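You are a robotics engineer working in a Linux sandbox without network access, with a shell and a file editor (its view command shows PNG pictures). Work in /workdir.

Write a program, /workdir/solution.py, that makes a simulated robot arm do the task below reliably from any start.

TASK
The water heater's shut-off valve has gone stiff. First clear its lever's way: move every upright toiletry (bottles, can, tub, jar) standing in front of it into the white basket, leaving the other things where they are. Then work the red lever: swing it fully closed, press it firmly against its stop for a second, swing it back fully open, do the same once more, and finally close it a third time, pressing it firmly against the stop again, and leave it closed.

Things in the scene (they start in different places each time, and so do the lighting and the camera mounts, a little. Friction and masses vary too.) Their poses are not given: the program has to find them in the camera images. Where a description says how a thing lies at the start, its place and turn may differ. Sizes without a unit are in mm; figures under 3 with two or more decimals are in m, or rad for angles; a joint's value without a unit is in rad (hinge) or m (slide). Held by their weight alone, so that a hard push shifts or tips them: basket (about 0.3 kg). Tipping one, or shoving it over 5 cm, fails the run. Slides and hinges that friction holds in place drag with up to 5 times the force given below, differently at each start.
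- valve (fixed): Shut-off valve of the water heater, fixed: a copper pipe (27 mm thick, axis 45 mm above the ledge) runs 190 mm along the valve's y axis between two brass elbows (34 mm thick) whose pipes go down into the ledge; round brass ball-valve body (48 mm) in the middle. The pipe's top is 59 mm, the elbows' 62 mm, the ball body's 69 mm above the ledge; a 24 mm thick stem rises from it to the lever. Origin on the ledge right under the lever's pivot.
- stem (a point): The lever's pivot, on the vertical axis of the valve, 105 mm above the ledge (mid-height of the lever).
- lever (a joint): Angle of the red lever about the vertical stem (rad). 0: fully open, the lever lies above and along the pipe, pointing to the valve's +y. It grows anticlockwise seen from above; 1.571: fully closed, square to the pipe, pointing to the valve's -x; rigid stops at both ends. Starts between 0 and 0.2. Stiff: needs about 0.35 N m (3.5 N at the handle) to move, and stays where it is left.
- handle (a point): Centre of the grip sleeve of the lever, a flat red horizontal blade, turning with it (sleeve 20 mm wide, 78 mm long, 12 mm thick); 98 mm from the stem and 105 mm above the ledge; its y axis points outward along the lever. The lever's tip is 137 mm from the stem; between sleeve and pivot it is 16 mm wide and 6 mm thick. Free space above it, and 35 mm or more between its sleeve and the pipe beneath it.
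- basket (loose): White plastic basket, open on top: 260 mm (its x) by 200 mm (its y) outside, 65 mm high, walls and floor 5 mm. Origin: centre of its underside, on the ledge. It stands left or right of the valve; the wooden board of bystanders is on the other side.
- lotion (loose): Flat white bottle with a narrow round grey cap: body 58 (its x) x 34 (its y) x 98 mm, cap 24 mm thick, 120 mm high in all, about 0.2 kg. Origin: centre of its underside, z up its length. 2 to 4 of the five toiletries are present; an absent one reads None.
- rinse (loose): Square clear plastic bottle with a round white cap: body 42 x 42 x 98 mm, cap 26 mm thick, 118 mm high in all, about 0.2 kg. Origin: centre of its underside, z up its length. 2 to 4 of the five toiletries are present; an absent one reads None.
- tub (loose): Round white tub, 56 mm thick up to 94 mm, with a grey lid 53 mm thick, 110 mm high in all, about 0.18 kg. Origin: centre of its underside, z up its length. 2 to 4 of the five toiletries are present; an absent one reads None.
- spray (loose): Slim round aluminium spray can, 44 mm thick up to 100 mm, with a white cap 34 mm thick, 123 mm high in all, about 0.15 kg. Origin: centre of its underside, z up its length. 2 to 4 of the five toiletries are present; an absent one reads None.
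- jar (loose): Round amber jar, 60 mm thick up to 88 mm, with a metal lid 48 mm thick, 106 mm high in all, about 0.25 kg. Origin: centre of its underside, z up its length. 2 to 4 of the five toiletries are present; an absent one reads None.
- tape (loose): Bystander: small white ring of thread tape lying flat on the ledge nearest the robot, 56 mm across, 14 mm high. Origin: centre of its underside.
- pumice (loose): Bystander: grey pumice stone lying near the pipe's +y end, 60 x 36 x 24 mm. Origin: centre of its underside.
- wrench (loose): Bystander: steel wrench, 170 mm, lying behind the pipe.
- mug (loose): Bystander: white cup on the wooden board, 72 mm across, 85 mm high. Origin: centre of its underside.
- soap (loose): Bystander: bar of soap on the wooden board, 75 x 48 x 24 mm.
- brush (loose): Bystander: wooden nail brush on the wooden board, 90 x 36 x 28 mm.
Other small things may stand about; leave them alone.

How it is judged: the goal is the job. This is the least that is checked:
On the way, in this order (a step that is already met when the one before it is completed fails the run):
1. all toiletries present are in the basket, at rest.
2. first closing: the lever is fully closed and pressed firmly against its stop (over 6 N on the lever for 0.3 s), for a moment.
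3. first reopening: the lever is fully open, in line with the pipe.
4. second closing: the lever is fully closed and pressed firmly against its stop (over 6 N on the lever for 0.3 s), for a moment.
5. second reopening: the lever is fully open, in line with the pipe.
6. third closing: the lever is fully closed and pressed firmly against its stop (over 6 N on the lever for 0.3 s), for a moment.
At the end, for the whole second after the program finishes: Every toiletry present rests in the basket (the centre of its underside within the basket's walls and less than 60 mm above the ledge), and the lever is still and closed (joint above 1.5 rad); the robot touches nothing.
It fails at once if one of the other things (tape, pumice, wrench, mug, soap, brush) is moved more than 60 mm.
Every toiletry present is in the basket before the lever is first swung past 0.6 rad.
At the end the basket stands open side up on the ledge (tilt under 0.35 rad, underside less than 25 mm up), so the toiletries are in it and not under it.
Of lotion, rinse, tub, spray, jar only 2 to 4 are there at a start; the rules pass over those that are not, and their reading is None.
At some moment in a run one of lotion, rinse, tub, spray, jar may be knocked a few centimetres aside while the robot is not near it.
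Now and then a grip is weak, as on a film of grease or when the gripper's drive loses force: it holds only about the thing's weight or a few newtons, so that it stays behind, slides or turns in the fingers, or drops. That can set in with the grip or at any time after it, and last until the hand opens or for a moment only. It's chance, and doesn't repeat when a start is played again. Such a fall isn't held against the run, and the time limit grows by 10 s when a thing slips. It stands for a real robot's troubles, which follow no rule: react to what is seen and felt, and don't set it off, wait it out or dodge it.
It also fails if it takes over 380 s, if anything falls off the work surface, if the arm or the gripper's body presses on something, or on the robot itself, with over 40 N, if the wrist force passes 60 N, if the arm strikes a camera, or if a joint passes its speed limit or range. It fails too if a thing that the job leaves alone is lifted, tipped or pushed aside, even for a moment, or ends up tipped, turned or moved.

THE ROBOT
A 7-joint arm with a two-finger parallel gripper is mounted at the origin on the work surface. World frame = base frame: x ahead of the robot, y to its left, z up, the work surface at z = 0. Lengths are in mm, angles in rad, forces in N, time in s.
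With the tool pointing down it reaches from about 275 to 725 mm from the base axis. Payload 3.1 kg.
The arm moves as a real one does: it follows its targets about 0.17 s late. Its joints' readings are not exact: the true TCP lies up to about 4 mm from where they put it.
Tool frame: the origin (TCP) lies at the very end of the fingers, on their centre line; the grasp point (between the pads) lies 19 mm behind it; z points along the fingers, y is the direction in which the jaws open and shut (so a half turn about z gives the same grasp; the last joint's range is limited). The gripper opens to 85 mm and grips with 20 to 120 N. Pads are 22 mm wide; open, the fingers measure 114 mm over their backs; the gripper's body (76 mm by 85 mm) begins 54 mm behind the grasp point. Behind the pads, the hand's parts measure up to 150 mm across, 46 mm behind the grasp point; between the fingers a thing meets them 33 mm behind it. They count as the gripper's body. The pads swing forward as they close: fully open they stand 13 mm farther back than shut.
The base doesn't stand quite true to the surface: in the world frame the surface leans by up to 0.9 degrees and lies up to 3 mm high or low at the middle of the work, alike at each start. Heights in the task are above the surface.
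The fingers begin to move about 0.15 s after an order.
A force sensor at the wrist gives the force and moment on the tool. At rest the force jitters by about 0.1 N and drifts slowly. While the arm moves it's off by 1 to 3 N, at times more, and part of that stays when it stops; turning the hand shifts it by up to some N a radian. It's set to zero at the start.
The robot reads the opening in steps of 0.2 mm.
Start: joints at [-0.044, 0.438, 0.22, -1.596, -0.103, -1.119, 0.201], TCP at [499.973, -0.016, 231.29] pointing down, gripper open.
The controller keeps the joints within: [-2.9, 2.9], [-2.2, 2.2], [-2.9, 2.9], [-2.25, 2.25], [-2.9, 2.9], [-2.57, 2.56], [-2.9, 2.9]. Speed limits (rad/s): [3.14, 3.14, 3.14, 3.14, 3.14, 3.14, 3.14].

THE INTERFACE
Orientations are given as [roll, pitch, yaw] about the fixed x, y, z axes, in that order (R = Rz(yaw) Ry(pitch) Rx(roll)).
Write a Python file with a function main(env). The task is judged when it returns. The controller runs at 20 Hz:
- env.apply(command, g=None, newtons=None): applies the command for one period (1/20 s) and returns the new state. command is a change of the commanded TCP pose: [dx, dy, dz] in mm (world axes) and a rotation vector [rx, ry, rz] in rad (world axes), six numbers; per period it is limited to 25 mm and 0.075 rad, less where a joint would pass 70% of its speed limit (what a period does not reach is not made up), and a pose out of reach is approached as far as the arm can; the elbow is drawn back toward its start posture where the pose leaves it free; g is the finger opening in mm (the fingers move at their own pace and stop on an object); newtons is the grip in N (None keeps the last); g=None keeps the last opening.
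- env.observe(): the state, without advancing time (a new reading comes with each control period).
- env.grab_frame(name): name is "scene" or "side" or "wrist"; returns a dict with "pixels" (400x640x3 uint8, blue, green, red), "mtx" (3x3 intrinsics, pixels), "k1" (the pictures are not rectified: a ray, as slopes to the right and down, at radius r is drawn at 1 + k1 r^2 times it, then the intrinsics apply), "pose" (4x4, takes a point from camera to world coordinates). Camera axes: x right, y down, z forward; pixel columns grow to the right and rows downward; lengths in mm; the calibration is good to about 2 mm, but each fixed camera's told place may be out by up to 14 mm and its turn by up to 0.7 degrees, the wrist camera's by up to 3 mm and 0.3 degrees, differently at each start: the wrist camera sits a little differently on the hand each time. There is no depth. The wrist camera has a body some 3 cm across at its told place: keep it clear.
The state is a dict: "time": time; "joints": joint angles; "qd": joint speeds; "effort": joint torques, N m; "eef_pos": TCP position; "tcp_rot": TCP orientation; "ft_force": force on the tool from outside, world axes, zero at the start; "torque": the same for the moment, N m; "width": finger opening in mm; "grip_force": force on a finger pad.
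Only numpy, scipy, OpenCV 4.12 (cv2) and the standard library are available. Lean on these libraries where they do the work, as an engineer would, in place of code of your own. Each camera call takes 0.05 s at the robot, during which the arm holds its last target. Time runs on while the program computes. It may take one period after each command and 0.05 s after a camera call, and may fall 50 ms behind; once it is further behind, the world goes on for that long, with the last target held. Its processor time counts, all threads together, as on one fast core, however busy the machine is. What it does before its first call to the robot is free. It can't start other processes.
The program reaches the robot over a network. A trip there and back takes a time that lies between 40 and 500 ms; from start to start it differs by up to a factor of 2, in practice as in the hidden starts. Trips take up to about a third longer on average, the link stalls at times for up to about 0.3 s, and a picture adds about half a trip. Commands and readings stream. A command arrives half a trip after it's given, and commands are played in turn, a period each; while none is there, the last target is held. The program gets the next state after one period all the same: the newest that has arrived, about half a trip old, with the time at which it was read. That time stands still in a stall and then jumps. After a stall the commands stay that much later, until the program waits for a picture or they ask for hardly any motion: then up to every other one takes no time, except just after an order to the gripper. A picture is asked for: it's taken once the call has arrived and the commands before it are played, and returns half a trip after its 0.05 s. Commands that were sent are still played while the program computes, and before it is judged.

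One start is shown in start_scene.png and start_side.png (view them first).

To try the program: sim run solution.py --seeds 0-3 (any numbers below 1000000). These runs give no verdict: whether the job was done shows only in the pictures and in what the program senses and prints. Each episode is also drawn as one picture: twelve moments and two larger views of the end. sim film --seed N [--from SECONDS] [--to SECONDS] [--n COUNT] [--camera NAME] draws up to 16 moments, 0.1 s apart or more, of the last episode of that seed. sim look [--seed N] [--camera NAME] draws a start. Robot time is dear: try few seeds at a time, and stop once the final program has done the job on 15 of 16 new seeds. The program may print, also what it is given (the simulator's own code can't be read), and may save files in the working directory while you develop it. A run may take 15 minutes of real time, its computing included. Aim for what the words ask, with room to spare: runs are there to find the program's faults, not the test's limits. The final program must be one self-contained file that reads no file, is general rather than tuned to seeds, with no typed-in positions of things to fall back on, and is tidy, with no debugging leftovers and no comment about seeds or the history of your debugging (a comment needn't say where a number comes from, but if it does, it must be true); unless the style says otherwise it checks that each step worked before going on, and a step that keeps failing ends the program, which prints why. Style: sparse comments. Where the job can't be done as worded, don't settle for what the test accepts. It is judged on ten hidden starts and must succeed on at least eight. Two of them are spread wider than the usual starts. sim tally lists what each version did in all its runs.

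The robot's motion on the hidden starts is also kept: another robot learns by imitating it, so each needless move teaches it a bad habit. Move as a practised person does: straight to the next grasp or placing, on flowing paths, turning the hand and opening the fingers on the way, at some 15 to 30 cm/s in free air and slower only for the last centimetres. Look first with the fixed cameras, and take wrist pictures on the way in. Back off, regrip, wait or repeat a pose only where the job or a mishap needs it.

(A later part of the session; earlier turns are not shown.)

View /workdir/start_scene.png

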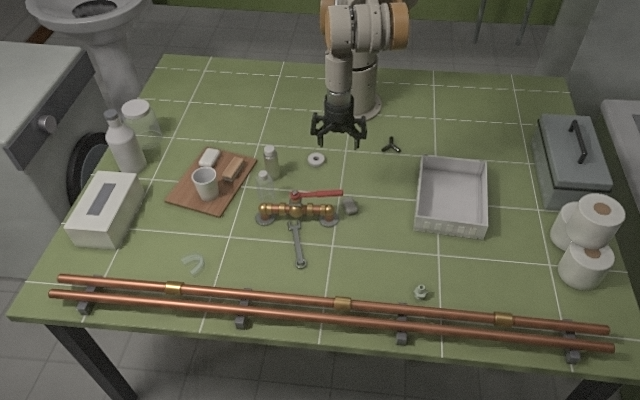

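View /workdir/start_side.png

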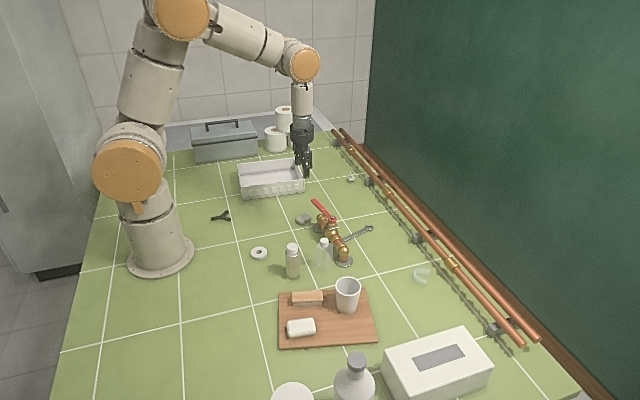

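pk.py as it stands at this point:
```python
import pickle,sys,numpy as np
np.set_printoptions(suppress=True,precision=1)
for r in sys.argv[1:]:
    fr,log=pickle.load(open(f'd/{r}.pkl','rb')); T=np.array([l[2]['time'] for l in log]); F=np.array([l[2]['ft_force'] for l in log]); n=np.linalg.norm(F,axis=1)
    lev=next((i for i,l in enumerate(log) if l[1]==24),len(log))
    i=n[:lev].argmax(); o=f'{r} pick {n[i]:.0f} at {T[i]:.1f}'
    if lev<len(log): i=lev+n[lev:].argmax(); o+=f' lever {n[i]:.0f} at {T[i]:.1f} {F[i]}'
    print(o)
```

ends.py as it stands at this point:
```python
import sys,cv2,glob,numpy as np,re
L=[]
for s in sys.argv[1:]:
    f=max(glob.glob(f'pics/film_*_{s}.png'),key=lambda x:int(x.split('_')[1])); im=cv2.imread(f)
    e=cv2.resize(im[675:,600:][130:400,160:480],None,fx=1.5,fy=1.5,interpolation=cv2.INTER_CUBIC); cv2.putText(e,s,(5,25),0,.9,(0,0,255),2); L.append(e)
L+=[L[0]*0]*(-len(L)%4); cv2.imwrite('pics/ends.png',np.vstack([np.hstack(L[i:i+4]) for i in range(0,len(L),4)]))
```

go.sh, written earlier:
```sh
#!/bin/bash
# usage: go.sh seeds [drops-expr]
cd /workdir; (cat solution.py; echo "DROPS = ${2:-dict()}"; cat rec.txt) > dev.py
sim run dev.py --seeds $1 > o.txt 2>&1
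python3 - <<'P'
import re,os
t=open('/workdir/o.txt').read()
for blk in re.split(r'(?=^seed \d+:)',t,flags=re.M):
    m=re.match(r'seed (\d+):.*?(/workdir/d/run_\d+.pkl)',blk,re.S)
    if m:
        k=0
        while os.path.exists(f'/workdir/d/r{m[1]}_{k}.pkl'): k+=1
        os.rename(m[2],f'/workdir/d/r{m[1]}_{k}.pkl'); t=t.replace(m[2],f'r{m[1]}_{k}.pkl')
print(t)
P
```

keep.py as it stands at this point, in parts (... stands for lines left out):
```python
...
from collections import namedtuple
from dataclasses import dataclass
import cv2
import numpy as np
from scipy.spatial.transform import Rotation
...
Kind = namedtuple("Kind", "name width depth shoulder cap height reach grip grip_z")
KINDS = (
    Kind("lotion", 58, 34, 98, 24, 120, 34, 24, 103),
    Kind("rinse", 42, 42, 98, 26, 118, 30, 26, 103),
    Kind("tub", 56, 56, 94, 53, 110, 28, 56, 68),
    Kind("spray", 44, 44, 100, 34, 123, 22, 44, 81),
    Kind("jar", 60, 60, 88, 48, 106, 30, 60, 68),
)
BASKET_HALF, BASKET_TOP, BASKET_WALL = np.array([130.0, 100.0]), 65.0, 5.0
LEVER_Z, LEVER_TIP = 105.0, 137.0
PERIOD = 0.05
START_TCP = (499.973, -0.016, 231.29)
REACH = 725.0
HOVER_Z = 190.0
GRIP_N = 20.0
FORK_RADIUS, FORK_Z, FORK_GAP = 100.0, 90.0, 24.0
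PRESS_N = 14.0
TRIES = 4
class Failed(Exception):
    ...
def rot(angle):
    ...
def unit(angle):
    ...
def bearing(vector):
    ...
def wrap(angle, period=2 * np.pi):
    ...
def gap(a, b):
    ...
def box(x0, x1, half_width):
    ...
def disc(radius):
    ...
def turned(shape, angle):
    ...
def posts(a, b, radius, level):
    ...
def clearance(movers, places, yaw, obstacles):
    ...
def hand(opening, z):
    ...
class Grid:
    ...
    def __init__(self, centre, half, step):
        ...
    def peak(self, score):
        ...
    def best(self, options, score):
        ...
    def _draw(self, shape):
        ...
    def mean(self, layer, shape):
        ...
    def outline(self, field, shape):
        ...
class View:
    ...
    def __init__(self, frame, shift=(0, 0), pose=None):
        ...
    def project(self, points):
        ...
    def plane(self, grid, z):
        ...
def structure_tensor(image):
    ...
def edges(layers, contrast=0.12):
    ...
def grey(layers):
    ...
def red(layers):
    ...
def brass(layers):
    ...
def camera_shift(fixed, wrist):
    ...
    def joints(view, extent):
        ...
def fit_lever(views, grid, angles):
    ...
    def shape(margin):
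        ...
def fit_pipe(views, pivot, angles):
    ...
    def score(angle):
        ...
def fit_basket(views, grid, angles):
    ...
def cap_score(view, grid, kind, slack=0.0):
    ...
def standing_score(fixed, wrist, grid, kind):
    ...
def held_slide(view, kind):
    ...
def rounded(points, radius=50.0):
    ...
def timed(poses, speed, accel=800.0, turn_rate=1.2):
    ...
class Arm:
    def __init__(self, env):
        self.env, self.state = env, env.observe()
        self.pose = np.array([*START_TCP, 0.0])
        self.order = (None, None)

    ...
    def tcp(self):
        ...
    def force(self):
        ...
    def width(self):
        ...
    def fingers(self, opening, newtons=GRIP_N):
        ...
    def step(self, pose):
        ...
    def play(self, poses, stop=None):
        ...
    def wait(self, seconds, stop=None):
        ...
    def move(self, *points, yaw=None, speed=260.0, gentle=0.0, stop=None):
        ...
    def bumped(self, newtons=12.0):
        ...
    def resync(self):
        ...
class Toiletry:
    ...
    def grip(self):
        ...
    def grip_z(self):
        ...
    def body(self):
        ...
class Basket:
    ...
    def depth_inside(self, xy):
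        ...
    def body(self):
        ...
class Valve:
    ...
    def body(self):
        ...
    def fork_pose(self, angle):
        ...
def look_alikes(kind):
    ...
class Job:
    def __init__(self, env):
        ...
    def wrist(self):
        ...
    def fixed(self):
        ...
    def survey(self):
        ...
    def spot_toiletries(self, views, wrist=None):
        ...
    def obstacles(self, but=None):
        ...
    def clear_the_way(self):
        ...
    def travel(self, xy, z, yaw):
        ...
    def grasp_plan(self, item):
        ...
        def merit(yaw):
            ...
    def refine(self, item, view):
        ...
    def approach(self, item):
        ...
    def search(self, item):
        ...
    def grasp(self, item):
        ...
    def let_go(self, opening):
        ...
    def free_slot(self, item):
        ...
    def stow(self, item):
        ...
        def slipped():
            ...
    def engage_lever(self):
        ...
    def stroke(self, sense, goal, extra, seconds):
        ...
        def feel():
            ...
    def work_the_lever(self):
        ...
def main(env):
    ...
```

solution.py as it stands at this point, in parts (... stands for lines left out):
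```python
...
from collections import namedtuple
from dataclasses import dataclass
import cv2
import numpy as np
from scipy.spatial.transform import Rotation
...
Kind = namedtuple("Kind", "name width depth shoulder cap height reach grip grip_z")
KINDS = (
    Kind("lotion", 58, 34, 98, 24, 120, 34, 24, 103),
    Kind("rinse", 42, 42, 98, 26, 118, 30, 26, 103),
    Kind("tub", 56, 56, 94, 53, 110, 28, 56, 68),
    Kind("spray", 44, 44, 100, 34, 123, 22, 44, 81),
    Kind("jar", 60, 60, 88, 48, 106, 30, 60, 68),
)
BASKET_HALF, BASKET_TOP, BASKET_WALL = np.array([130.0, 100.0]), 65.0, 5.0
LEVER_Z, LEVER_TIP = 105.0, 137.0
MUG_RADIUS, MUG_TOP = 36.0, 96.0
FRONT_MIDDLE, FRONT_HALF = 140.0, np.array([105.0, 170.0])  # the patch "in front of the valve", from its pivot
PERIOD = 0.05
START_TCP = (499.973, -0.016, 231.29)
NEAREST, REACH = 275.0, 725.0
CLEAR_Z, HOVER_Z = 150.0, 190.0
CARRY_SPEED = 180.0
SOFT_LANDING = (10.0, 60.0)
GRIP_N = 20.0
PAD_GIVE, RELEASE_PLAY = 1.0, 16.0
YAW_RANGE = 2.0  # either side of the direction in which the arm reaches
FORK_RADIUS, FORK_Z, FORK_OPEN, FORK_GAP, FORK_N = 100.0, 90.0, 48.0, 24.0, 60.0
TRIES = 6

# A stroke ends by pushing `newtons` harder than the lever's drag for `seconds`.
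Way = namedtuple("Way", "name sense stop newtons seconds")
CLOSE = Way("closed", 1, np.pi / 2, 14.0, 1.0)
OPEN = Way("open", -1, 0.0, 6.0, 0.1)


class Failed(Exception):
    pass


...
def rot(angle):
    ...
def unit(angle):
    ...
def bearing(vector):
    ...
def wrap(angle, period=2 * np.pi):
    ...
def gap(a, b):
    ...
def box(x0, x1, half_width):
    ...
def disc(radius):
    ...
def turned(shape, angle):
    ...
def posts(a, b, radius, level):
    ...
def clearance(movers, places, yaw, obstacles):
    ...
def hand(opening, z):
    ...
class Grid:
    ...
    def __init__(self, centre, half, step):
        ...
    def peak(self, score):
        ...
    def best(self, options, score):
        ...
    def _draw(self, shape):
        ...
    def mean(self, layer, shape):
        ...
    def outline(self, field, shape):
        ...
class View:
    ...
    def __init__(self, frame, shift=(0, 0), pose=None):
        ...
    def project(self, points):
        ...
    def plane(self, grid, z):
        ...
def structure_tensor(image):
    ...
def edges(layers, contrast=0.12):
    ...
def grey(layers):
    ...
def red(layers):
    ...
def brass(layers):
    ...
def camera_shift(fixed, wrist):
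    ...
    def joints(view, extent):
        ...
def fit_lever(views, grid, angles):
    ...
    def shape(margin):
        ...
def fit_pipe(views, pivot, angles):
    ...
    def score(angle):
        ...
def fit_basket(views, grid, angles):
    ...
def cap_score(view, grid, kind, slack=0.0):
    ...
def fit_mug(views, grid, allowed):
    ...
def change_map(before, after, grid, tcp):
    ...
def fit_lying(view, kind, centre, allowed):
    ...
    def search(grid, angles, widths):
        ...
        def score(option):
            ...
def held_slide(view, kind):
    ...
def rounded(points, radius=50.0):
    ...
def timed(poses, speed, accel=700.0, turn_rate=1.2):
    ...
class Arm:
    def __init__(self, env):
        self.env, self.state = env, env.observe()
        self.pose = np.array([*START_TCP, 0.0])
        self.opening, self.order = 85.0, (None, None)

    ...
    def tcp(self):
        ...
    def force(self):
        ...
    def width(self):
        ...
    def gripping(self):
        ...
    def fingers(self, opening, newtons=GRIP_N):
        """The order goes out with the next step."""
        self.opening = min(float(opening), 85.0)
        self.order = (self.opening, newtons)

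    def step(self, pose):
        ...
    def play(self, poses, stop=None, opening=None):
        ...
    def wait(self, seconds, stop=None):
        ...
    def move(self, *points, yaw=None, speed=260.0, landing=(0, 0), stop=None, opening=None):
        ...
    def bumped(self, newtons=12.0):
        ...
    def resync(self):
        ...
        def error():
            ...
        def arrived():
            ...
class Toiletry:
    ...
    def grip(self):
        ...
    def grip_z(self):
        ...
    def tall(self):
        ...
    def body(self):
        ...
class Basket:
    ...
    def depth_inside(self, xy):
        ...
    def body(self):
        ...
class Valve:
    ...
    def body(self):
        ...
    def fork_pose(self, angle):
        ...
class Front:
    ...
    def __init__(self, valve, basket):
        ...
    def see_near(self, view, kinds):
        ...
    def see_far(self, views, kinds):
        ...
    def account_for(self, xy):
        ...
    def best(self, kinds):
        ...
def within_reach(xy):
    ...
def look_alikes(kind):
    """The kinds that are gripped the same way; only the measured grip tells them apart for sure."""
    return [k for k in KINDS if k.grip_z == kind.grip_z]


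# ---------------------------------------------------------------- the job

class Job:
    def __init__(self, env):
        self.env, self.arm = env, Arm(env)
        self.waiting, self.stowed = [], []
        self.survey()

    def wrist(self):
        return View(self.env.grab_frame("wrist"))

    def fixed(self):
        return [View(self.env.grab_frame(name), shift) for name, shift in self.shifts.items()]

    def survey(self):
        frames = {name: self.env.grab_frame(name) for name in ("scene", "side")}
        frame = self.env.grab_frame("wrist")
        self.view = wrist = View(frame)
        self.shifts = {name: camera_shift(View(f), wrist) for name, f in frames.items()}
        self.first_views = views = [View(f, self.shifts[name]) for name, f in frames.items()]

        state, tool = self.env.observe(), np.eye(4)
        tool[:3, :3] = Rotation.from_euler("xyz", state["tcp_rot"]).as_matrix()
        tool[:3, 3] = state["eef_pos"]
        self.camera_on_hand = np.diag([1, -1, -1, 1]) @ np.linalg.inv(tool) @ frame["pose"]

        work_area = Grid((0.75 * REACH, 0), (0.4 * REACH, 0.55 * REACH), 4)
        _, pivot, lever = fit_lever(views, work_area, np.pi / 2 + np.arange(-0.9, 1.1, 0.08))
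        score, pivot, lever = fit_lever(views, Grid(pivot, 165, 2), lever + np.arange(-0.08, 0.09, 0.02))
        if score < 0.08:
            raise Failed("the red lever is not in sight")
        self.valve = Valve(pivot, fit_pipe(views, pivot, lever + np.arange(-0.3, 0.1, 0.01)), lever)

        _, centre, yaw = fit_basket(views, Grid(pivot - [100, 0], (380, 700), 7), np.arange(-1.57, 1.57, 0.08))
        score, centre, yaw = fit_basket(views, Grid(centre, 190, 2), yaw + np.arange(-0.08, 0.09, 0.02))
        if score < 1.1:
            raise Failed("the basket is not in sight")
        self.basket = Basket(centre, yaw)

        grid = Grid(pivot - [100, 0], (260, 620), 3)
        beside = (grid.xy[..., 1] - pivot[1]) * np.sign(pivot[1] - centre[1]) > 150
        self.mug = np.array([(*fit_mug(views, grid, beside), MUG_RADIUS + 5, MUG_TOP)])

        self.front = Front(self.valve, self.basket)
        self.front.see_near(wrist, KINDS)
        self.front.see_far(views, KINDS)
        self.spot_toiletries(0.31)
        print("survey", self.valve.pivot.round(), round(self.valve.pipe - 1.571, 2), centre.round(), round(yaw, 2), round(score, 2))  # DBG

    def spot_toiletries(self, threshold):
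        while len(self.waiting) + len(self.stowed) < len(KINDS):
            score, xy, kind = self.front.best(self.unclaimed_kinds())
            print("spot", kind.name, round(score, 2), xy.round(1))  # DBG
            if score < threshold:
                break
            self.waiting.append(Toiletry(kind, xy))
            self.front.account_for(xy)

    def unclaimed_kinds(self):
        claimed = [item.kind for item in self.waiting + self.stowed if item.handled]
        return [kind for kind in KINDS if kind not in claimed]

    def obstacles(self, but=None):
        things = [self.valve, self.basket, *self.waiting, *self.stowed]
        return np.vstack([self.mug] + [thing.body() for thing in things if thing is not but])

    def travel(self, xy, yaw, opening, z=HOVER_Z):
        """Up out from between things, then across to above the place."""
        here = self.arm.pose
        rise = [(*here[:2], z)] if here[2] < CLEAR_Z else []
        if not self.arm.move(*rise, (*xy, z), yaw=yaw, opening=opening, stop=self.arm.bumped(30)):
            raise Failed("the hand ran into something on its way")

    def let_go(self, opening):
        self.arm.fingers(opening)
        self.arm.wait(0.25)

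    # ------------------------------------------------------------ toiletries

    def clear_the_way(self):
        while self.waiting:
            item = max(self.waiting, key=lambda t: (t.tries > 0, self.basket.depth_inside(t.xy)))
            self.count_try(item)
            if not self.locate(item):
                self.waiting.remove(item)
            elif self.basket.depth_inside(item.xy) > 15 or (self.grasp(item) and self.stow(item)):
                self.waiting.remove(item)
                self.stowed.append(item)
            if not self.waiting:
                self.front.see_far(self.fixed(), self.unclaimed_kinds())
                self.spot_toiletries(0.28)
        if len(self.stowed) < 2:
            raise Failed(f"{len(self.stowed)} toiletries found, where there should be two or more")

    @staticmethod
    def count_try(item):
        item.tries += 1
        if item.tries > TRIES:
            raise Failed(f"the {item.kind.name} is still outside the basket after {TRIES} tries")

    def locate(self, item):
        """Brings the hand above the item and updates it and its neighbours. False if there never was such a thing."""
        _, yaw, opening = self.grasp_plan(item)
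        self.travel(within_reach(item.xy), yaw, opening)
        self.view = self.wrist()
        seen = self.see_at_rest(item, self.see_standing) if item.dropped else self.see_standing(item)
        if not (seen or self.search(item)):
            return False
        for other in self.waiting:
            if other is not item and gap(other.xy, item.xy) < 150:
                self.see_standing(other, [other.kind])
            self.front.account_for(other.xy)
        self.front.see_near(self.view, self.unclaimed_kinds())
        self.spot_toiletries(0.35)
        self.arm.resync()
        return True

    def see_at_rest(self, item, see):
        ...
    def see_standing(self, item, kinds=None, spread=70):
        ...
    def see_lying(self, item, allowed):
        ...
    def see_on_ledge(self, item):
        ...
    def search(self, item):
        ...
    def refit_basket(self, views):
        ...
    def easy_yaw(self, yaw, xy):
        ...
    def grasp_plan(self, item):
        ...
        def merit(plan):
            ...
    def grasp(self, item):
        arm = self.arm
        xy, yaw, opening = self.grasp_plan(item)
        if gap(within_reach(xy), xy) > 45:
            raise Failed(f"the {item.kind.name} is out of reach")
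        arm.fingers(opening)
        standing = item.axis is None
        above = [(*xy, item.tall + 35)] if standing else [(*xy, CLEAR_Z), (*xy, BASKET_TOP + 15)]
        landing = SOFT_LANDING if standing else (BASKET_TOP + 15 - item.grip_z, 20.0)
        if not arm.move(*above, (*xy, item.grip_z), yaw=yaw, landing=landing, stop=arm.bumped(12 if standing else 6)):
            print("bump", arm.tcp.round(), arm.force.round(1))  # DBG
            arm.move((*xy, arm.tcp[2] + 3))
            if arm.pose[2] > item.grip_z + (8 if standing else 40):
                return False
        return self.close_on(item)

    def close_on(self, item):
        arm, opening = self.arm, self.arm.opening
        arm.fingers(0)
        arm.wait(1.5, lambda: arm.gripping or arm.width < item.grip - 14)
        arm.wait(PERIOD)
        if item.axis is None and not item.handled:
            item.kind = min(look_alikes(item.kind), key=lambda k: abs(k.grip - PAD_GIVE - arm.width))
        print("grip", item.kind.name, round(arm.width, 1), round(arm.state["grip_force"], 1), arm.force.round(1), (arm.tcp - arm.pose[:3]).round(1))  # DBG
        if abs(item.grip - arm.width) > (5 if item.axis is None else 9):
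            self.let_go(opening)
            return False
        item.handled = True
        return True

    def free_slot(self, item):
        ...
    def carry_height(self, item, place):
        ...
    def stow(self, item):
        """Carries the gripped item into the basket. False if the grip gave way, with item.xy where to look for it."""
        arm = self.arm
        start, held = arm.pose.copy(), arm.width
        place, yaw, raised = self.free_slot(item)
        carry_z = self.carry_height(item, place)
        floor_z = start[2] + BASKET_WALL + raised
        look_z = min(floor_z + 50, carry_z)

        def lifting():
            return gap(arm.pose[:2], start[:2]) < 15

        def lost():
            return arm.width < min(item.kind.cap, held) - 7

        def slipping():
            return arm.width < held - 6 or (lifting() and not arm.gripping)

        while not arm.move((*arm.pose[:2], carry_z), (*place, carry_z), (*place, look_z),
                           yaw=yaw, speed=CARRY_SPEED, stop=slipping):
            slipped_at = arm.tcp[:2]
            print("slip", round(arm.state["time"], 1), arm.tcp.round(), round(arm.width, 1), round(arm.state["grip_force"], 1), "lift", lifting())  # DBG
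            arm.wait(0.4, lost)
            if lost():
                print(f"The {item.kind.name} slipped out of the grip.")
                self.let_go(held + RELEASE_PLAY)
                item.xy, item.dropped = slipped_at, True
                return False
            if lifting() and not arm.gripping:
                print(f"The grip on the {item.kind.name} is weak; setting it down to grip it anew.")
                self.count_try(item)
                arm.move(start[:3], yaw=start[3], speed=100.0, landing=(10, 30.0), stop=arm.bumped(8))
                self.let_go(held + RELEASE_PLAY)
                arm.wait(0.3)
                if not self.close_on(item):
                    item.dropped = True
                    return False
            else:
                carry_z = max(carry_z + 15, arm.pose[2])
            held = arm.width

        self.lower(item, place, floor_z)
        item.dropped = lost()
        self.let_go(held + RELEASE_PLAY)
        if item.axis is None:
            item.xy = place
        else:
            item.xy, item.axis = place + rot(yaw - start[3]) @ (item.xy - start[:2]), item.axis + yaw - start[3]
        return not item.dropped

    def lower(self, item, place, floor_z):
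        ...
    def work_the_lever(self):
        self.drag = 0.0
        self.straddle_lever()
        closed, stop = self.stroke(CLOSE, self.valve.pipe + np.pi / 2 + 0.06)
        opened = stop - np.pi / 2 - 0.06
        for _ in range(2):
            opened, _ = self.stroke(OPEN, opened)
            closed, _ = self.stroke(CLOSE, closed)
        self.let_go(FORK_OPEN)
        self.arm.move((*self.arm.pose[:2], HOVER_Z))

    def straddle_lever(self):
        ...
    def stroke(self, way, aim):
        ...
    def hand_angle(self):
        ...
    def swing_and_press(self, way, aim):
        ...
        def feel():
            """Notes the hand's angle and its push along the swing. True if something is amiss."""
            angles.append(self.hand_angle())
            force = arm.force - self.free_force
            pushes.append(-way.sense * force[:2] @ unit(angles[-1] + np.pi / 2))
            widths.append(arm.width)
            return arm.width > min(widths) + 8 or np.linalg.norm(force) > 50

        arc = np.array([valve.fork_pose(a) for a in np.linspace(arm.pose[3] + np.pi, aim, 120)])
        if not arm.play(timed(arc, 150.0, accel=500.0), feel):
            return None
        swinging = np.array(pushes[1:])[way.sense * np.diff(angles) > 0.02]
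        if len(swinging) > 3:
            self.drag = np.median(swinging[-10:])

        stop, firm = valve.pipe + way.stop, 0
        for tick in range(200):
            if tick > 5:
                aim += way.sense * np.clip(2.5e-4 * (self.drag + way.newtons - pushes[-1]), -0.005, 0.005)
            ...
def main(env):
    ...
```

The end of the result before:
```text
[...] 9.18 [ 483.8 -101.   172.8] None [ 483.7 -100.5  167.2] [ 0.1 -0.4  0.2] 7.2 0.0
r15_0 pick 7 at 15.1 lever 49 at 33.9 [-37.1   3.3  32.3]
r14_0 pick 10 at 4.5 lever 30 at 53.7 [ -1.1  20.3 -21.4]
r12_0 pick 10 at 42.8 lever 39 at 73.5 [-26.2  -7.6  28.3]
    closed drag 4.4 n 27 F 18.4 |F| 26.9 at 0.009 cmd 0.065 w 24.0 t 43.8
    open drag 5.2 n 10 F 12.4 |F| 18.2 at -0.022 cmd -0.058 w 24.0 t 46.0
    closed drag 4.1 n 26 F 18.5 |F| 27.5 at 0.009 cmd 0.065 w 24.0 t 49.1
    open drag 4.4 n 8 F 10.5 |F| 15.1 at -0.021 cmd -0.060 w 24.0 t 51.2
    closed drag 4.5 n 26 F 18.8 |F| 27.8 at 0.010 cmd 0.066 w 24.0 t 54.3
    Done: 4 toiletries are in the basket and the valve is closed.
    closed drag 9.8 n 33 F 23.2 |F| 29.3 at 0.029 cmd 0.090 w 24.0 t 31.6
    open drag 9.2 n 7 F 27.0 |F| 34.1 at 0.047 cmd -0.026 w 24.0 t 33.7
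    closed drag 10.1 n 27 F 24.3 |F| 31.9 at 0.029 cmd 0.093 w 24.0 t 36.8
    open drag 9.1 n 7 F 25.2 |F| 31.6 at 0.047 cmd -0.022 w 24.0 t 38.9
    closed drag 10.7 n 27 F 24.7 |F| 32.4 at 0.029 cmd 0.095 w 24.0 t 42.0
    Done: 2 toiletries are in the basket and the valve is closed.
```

```bash
cd /workdir; python3 - <<'E'
s=open('solution.py').read()
def rep(a,b):
    global s
    assert s.count(a)==1,a
    s=s.replace(a,b)
def between(a,b,new):
    global s
    i=s.index(a); j=s.index(b,i); s=s[:i]+new+s[j:]
between('''            if lost():
                print(f"The {item.kind.name} slipped''','        self.lower(item, place, floor_z)','''            if lost() or (lifting() and not arm.gripping):
                print(f"The grip on the {item.kind.name} gave way.")
                # Any lower, and pads that have slid up onto the lid would land on the shoulder.
                safe_z = start[2] + 25
                if not lost() and arm.pose[2] > safe_z:
                    arm.move((*start[:2], safe_z), speed=120.0, stop=arm.bumped(8))
                self.let_go(held + RELEASE_PLAY)
                item.xy, item.dropped = slipped_at, True
                return False
            gripped, carry_z = arm.width, max(carry_z + 15, arm.pose[2])

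''')
rep("start, held = arm.pose.copy(), arm.width","start = arm.pose.copy()\n        held = gripped = arm.width")
rep("return arm.width < held - 6 or","return arm.width < gripped - 6 or")
rep('''            self.count_try(item)
''','''            item.tries += 1
            if item.tries > TRIES:
                raise Failed(f"the {item.kind.name} is still outside the basket after {TRIES} tries")
''')
between('    @staticmethod\n    def count_try','    def locate(','')
rep('''        return self.close_on(item)

    def close_on(self, item):
        arm, opening = self.arm, self.arm.opening
        arm.fingers(0)''','''        arm.fingers(0)''')
rep("if item.axis is None and not item.handled:","if standing and not item.handled:")
rep("(5 if item.axis is None else 9)","(5 if standing else 9)")
rep("self.opening, self.order = 85.0, (None, None)","self.order = (None, None)")
rep("        self.opening = min(float(opening), 85.0)\n        self.order = (self.opening, newtons)","        self.order = (min(float(opening), 85.0), newtons)")
rep('''            raise Failed(f"the {item.kind.name} is out of reach")
''','''            raise Failed(f"the {item.kind.name} is out of reach")
        if clearance(hand(opening, item.grip_z), xy, yaw, self.obstacles(but=item))[0] < -10:
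            raise Failed(f"there is no room for the fingers beside the {item.kind.name}")
''')
rep("np.pi / 2 + 0.06)","np.pi / 2 + 0.04)")
rep("stop - np.pi / 2 - 0.06","stop - np.pi / 2 - 0.025")
rep("aim += way.sense * np.clip(2.5e-4 * (self.drag + way.newtons - pushes[-1]), -0.005, 0.005)","aim += way.sense * 0.0035 * np.clip((self.drag + way.newtons - pushes[-1]) / way.newtons, -1, 1)")
rep('''Way("open", -1, 0.0, 6.0, 0.1)''','''Way("open", -1, 0.0, 7.0, 0.1)''')
rep('''            opened, _ = self.stroke(OPEN, opened)
''','''            _, stop = self.stroke(OPEN, opened)
            opened = stop - 0.035
''')
open('solution.py','w').write(s)
E
./go.sh 16-23 > o1.txt; grep -v -e 'spot.* 0\.[01]' -e '    grip ' -e '    slot' -e drawn o1.txt; sim tally | tail -2; python3 pk.py r{16..23}_0; python3 ends.py {16..23}
```

View /workdir/pics/ends.png

```text
seed 16: ran (57.8 s, 1.2 s of it while the program computed)
  peaks (forces smoothed over 0.04 s; joint_speed as a share of its limit): {'wrist_N': 38.15, 'joint_speed': 0.47}
  printed:
    spot tub 0.66 [540.8 -79.3]
    spot rinse 0.56 [611.3 118.7]
    spot jar 0.55 [543.8  16.7]
    spot spray 0.51 [624.8 -68.8]
    survey [702.  30.] 0.02 [ 546. -353.] 0.11 1.94
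    see tub tub 0.85 [-1.1 -1.1] 2.4
    see jar jar 0.88 [-1.1  0. ] 2.4
    see spray spray 0.8 [ 3.3 -1.1] 2.4
    slide tub 0.68 2.0 55.2
    see spray spray 0.84 [-1.1  0. ] 10.5
    see jar jar 0.72 [ 1.1 -1.1] 10.5
    slide spray 0.79 2.0 43.1
    see jar jar 0.85 [-1.1  0. ] 18.0
    see rinse rinse 0.19 [-5.5 -3.3] 18.0
    slide jar 0.79 4.0 59.2
    see rinse rinse 0.92 [ 1.1 -2.2] 26.1
    slide rinse 0.7 -4.0 24.9
    lever 1.0 [3.01 4.75] 0.01 0.09
    closed drag 7.9 n 59 F 22.9 |F| 25.4 at 0.086 cmd 0.154 w 24.0 t 42.6
    open drag 11.9 n 36 F 18.8 |F| 20.5 at 0.047 cmd -0.039 w 24.0 t 46.1
    closed drag 8.1 n 29 F 23.6 |F| 35.8 at 0.085 cmd 0.160 w 24.0 t 49.4
    open drag 11.4 n 14 F 18.4 |F| 24.3 at 0.044 cmd -0.015 w 24.0 t 51.9
    closed drag 8.3 n 29 F 24.2 |F| 36.9 at 0.085 cmd 0.163 w 24.0 t 55.1
    Done: 4 toiletries are in the basket and the valve is closed.
    r16_0.pkl
seed 17: ran (48.78 s, 1.23 s of it while the program computed)
  peaks (forces smoothed over 0.04 s; joint_speed as a share of its limit): {'wrist_N': 37.36, 'joint_speed': 0.4}
  printed:
    spot tub 0.68 [594.  -44.8]
    spot spray 0.65 [507.  -59.8]
    spot lotion 0.48 [472.5 123.2]
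    survey [656.  60.] 0.16 [539. 382.] 0.05 1.7
    see lotion lotion 0.7 [0.  1.1] 2.8
    slide lotion 0.7 2.0 22.8
    see tub tub 0.86 [-1.1  0. ] 11.2
    see spray spray 0.88 [1.1 0. ] 11.2
    slide tub 0.6 4.0 55.2
    see spray spray 0.74 [-1.1  0. ] 20.9
    slide spray 0.71 2.0 43.1
    lever 1.0 [ 1.09 -1.21] 0.01 0.07
    closed drag 9.1 n 33 F 23.7 |F| 31.8 at -0.014 cmd 0.064 w 24.0 t 34.9
    open drag 12.0 n 15 F 17.8 |F| 25.5 at -0.012 cmd -0.069 w 24.0 t 37.4
    closed drag 9.5 n 28 F 24.5 |F| 35.6 at -0.014 cmd 0.067 w 24.0 t 40.6
    open drag 11.1 n 13 F 19.6 |F| 29.2 at -0.012 cmd -0.068 w 24.0 t 43.0
    closed drag 9.5 n 28 F 24.4 |F| 36.0 at -0.014 cmd 0.067 w 24.0 t 46.2
    Done: 3 toiletries are in the basket and the valve is closed.
    r17_0.pkl
seed 18: ran (40.18 s, 1.36 s of it while the program computed)
  peaks (forces smoothed over 0.04 s; joint_speed as a share of its limit): {'wrist_N': 33.36, 'joint_speed': 0.38}
  printed:
    spot tub 0.77 [453.3  35.4]
    spot spray 0.59 [598.8 185.4]
    spot jar 0.21 [615.3  98.4]
    survey [646.  68.] -0.33 [556. 441.] 0.01 1.55
    see spray spray 0.72 [0. 0.] 2.9
    slide spray 0.76 0.0 43.1
    see tub tub 0.7 [-24.2 -36.3] 11.5
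    slide tub 0.79 4.0 55.2
    lever 1.0 [2.91 5.79] 0.01 0.12
    closed drag 8.0 n 40 F 21.3 |F| 26.7 at 0.034 cmd 0.089 w 24.0 t 26.1
    open drag 7.4 n 26 F 13.0 |F| 17.8 at -0.006 cmd -0.058 w 24.0 t 29.1
    closed drag 8.0 n 27 F 22.5 |F| 29.5 at 0.034 cmd 0.091 w 24.0 t 32.2
    open drag 7.7 n 10 F 15.4 |F| 20.5 at -0.007 cmd -0.053 w 24.0 t 34.5
    closed drag 8.6 n 27 F 22.9 |F| 30.0 at 0.034 cmd 0.094 w 24.0 t 37.6
    Done: 2 toiletries are in the basket and the valve is closed.
    r18_0.pkl
seed 19: ran (47.97 s, 1.23 s of it while the program computed)
  peaks (forces smoothed over 0.04 s; joint_speed as a share of its limit): {'wrist_N': 35.43, 'joint_speed': 0.39}
  printed:
    spot rinse 0.69 [430.8  28.1]
    spot spray 0.57 [429.3 122.6]
    spot lotion 0.55 [514.8  43.1]
    survey [586. 148.] 0.15 [414. 450.] 0.01 1.79
    see spray spray 0.85 [-2.2  2.2] 2.7
    see rinse rinse 0.91 [-1.1  3.3] 2.7
    see lotion lotion 0.71 [-2.2  2.2] 2.7
    slide spray 0.8 2.0 43.1
    see lotion lotion 0.64 [ 2.2 -3.3] 11.7
    see rinse rinse 0.85 [ 2.2 -3.3] 11.7
    slide lotion 0.67 0.0 22.8
    see rinse rinse 0.84 [-1.1  0. ] 20.7
    slide rinse 0.65 2.0 24.9
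    lever 0.98 [-0.97 -0.64] 0.01 0.02
    closed drag 9.5 n 35 F 23.7 |F| 28.5 at 0.017 cmd 0.071 w 24.0 t 34.5
    open drag 9.2 n 13 F 15.3 |F| 21.9 at 0.023 cmd -0.029 w 24.0 t 36.9
    closed drag 9.5 n 27 F 24.0 |F| 32.9 at 0.017 cmd 0.073 w 24.0 t 40.0
    open drag 9.5 n 12 F 16.5 |F| 23.5 at 0.023 cmd -0.031 w 24.0 t 42.3
    closed drag 9.4 n 27 F 23.8 |F| 32.7 at 0.017 cmd 0.073 w 24.0 t 45.4
    Done: 3 toiletries are in the basket and the valve is closed.
    r19_0.pkl
seed 20: ran (37.9 s, 1.22 s of it while the program computed)
  peaks (forces smoothed over 0.04 s; joint_speed as a share of its limit): {'wrist_N': 34.16, 'joint_speed': 0.39}
  printed:
    spot tub 0.67 [490.6 -46.6]
    spot spray 0.56 [571.6  28.4]
    survey [648. -62.] -0.11 [588. 301.] 0.13 1.7
    see spray spray 0.79 [-1.1  0. ] 2.4
    see tub tub 0.09 [-2.2 52.8] 2.4
    slide spray 0.76 2.0 43.1
    see tub tub 0.85 [ 0.  -1.1] 10.5
    slide tub 0.65 4.0 55.2
    lever 0.99 [ 5.   -1.09] 0.01 0.06
    closed drag 4.5 n 27 F 18.7 |F| 26.8 at 0.002 cmd 0.049 w 24.0 t 24.5
    open drag 4.9 n 17 F 11.3 |F| 16.8 at -0.019 cmd -0.058 w 24.0 t 27.1
    closed drag 4.9 n 27 F 19.1 |F| 27.7 at 0.003 cmd 0.050 w 24.0 t 30.2
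    open drag 5.0 n 8 F 14.7 |F| 18.5 at -0.019 cmd -0.055 w 24.0 t 32.3
    closed drag 3.8 n 26 F 18.3 |F| 26.9 at 0.003 cmd 0.047 w 24.0 t 35.4
    Done: 2 toiletries are in the basket and the valve is closed.
    r20_0.pkl
seed 21: ran (46.68 s, 1.39 s of it while the program computed)
  peaks (forces smoothed over 0.04 s; joint_speed as a share of its limit): {'wrist_N': 34.02, 'joint_speed': 0.39}
  printed:
    spot tub 0.62 [451.4 -25.5]
    spot rinse 0.58 [463.4  66. ]
    spot jar 0.54 [544.4  34.5]
    survey [604. -80.] -0.32 [450. 396.] -0.11 1.71
    see rinse rinse 0.8 [0.  1.1] 2.3
    see tub tub 0.83 [0.  1.1] 2.3
    see jar jar 0.87 [0.  2.2] 2.3
    slide rinse 0.74 0.0 24.9
    see jar jar 0.84 [ 0.  -1.1] 10.8
    see tub tub 0.34 [0.  1.1] 10.8
    slide jar 0.75 2.0 58.9
    see tub tub 0.82 [1.1 0. ] 19.6
    slide tub 0.71 6.0 55.2
    lever 0.99 [-3.05  1.19] -0.01 0.13
    closed drag 8.6 n 30 F 22.2 |F| 28.5 at 0.009 cmd 0.061 w 24.0 t 33.3
    open drag 8.8 n 15 F 14.5 |F| 21.0 at 0.005 cmd -0.042 w 24.0 t 35.8
    closed drag 8.8 n 26 F 22.8 |F| 31.0 at 0.009 cmd 0.063 w 24.0 t 38.9
    open drag 9.0 n 10 F 16.4 |F| 23.9 at 0.004 cmd -0.042 w 24.0 t 41.1
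    closed drag 8.7 n 26 F 22.7 |F| 31.3 at 0.009 cmd 0.063 w 24.0 t 44.2
    Done: 3 toiletries are in the basket and the valve is closed.
    r21_0.pkl
seed 22: ran (70.43 s, 4.21 s of it while the program computed)
  peaks (forces smoothed over 0.04 s; joint_speed as a share of its limit): {'wrist_N': 28.95, 'joint_speed': 0.4}
  printed:
    spot spray 0.59 [529.  -30.9]
    spot tub 0.42 [ 553.  -278.4]
    spot lotion 0.42 [440.5 -45.9]
    spot spray 0.33 [ 508.  -302.4]
    spot jar 0.24 [ 598.  -255.9]
    survey [642. -84.] 0.3 [463. 385.] 0.11 1.68
    see spray spray 0.64 [ 0.  -1.1] 2.6
    see lotion lotion 0.72 [ 0.  -1.1] 2.6
    spot jar 0.24 [ 598.  -255.9]
    slide spray 0.79 2.0 43.1
    see lotion rinse 0.59 [-2.2  0. ] 12.4
    spot jar 0.24 [ 598.  -255.9]
    slide lotion 0.6 4.0 22.8
    see tub rinse 0.58 [12.1  4.4] 22.8
    see spray spray 0.14 [35.2 49.5] 22.8
    spot rinse 0.2 [499.  -83.4]
    see lotion rinse 0.38 [3.3 1.1] 25.9
    Searching for the lotion.
    basket [0. 0.] 2.7755575615628914e-17
    lead 0.16 [266.5 460. ]
    see lotion rinse 0.13 [69.3 -6.6] 30.7
    lying lotion (0.2567589581012726, array([324., 455.]), np.float64(0.29000000000000004), 34)
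    basket [0. 0.] 2.7755575615628914e-17
    lead 0.13 [ 74.5 -72. ]
    see spray rinse 0.37 [37.4 49.5] 36.8
    Searching for the spray.
    basket [0. 0.] 2.7755575615628914e-17
    lead 0.31 [ 314.5 -428. ]
    see spray rinse 0.01 [-13.2  -4.4] 39.5
    lying spray (0.23286496102809906, array([ 385.8, -381.8]), np.float64(0.13), 44)
    basket [2. 0.] -0.019999999999999976
    lead 0.16 [266.5 460. ]
    see spray rinse 0.24 [ 66.  -13.2] 45.1
    lying spray (0.2358795702457428, array([305.2, 390. ]), np.float64(4.840000000000001), 44)
    basket [-2.  0.] 0.020000000000000018
    lead 0.14 [ 74.5 -76. ]
    spot rinse 0.24 [499.  -83.4]
    lever 0.99 [-5.55 -0.57] -0.03 0.05
    closed drag 10.4 n 37 F 26.1 |F| 26.2 at 0.017 cmd 0.071 w 24.0 t 55.8
    open drag 10.0 n 27 F 15.7 |F| 20.3 at -0.007 cmd -0.077 w 24.0 t 58.9
    closed drag 10.1 n 28 F 25.5 |F| 25.3 at 0.018 cmd 0.069 w 24.0 t 62.1
    open drag 10.3 n 16 F 15.9 |F| 22.7 at -0.007 cmd -0.073 w 24.0 t 64.6
    closed drag 10.1 n 28 F 25.7 |F| 25.6 at 0.018 cmd 0.070 w 24.0 t 67.8
    Done: 2 toiletries are in the basket and the valve is closed.
    r22_0.pkl
seed 23: ran (47.93 s, 1.07 s of it while the program computed)
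  peaks (forces smoothed over 0.04 s; joint_speed as a share of its limit): {'wrist_N': 34.97, 'joint_speed': 0.48}
  printed:
    spot spray 0.65 [431.3 163.2]
    spot jar 0.64 [449.3 -19.8]
    spot lotion 0.48 [527.3 155.7]
    survey [612.  70.] 0.02 [ 496. -278.] -0.09 1.98
    see jar jar 0.89 [-1.1  0. ] 2.1
    slide jar 0.79 2.0 58.9
    see spray spray 0.83 [0.  2.2] 10.6
    see lotion lotion 0.7 [0. 0.] 10.6
    slide spray 0.76 4.0 43.1
    see lotion lotion 0.57 [-1.1 -1.1] 20.1
    slide lotion 0.65 -2.0 23.1
    lever 1.0 [3.01 5.64] 0.01 0.11
    closed drag 11.7 n 38 F 25.3 |F| 27.7 at 0.027 cmd 0.084 w 24.0 t 33.6
    open drag 8.6 n 30 F 15.0 |F| 21.1 at -0.019 cmd -0.077 w 24.0 t 36.9
    closed drag 11.2 n 26 F 25.1 |F| 32.9 at 0.027 cmd 0.084 w 24.0 t 40.0
    open drag 9.4 n 11 F 16.6 |F| 25.9 at -0.021 cmd -0.070 w 24.0 t 42.4
    closed drag 10.9 n 26 F 25.0 |F| 32.2 at 0.027 cmd 0.084 w 24.0 t 45.4
    Done: 3 toiletries are in the basket and the valve is closed.
    r23_0.pkl
8 run

version 16, dev.py: 8 runs, on seeds 16-23; peak wrist force 38 N, highest fall 3 mm, largest shift of a thing to be left alone 0 mm
The program as it stands hasn't run.
r16_0 pick 12 at 4.3 lever 39 at 52.3 [-27.4  -8.4  27.2]
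r17_0 pick 11 at 13.3 lever 38 at 45.7 [  1.7  27.  -26.1]
r18_0 pick 9 at 13.7 lever 34 at 37.1 [  7.4  22.6 -24.4]
r19_0 pick 12 at 4.9 lever 36 at 44.9 [ -5.5  24.4 -25.6]
r20_0 pick 16 at 4.2 lever 33 at 32.6 [-23.5  -4.1  23.2]
r21_0 pick 10 at 21.3 lever 34 at 43.6 [ 10.6  21.6 -24.4]
r22_0 pick 10 at 5.0 lever 29 at 61.6 [-11.   26.7   3.4]
r23_0 pick 18 at 12.5 lever 35 at 44.8 [  0.8  24.4 -25.6]
```

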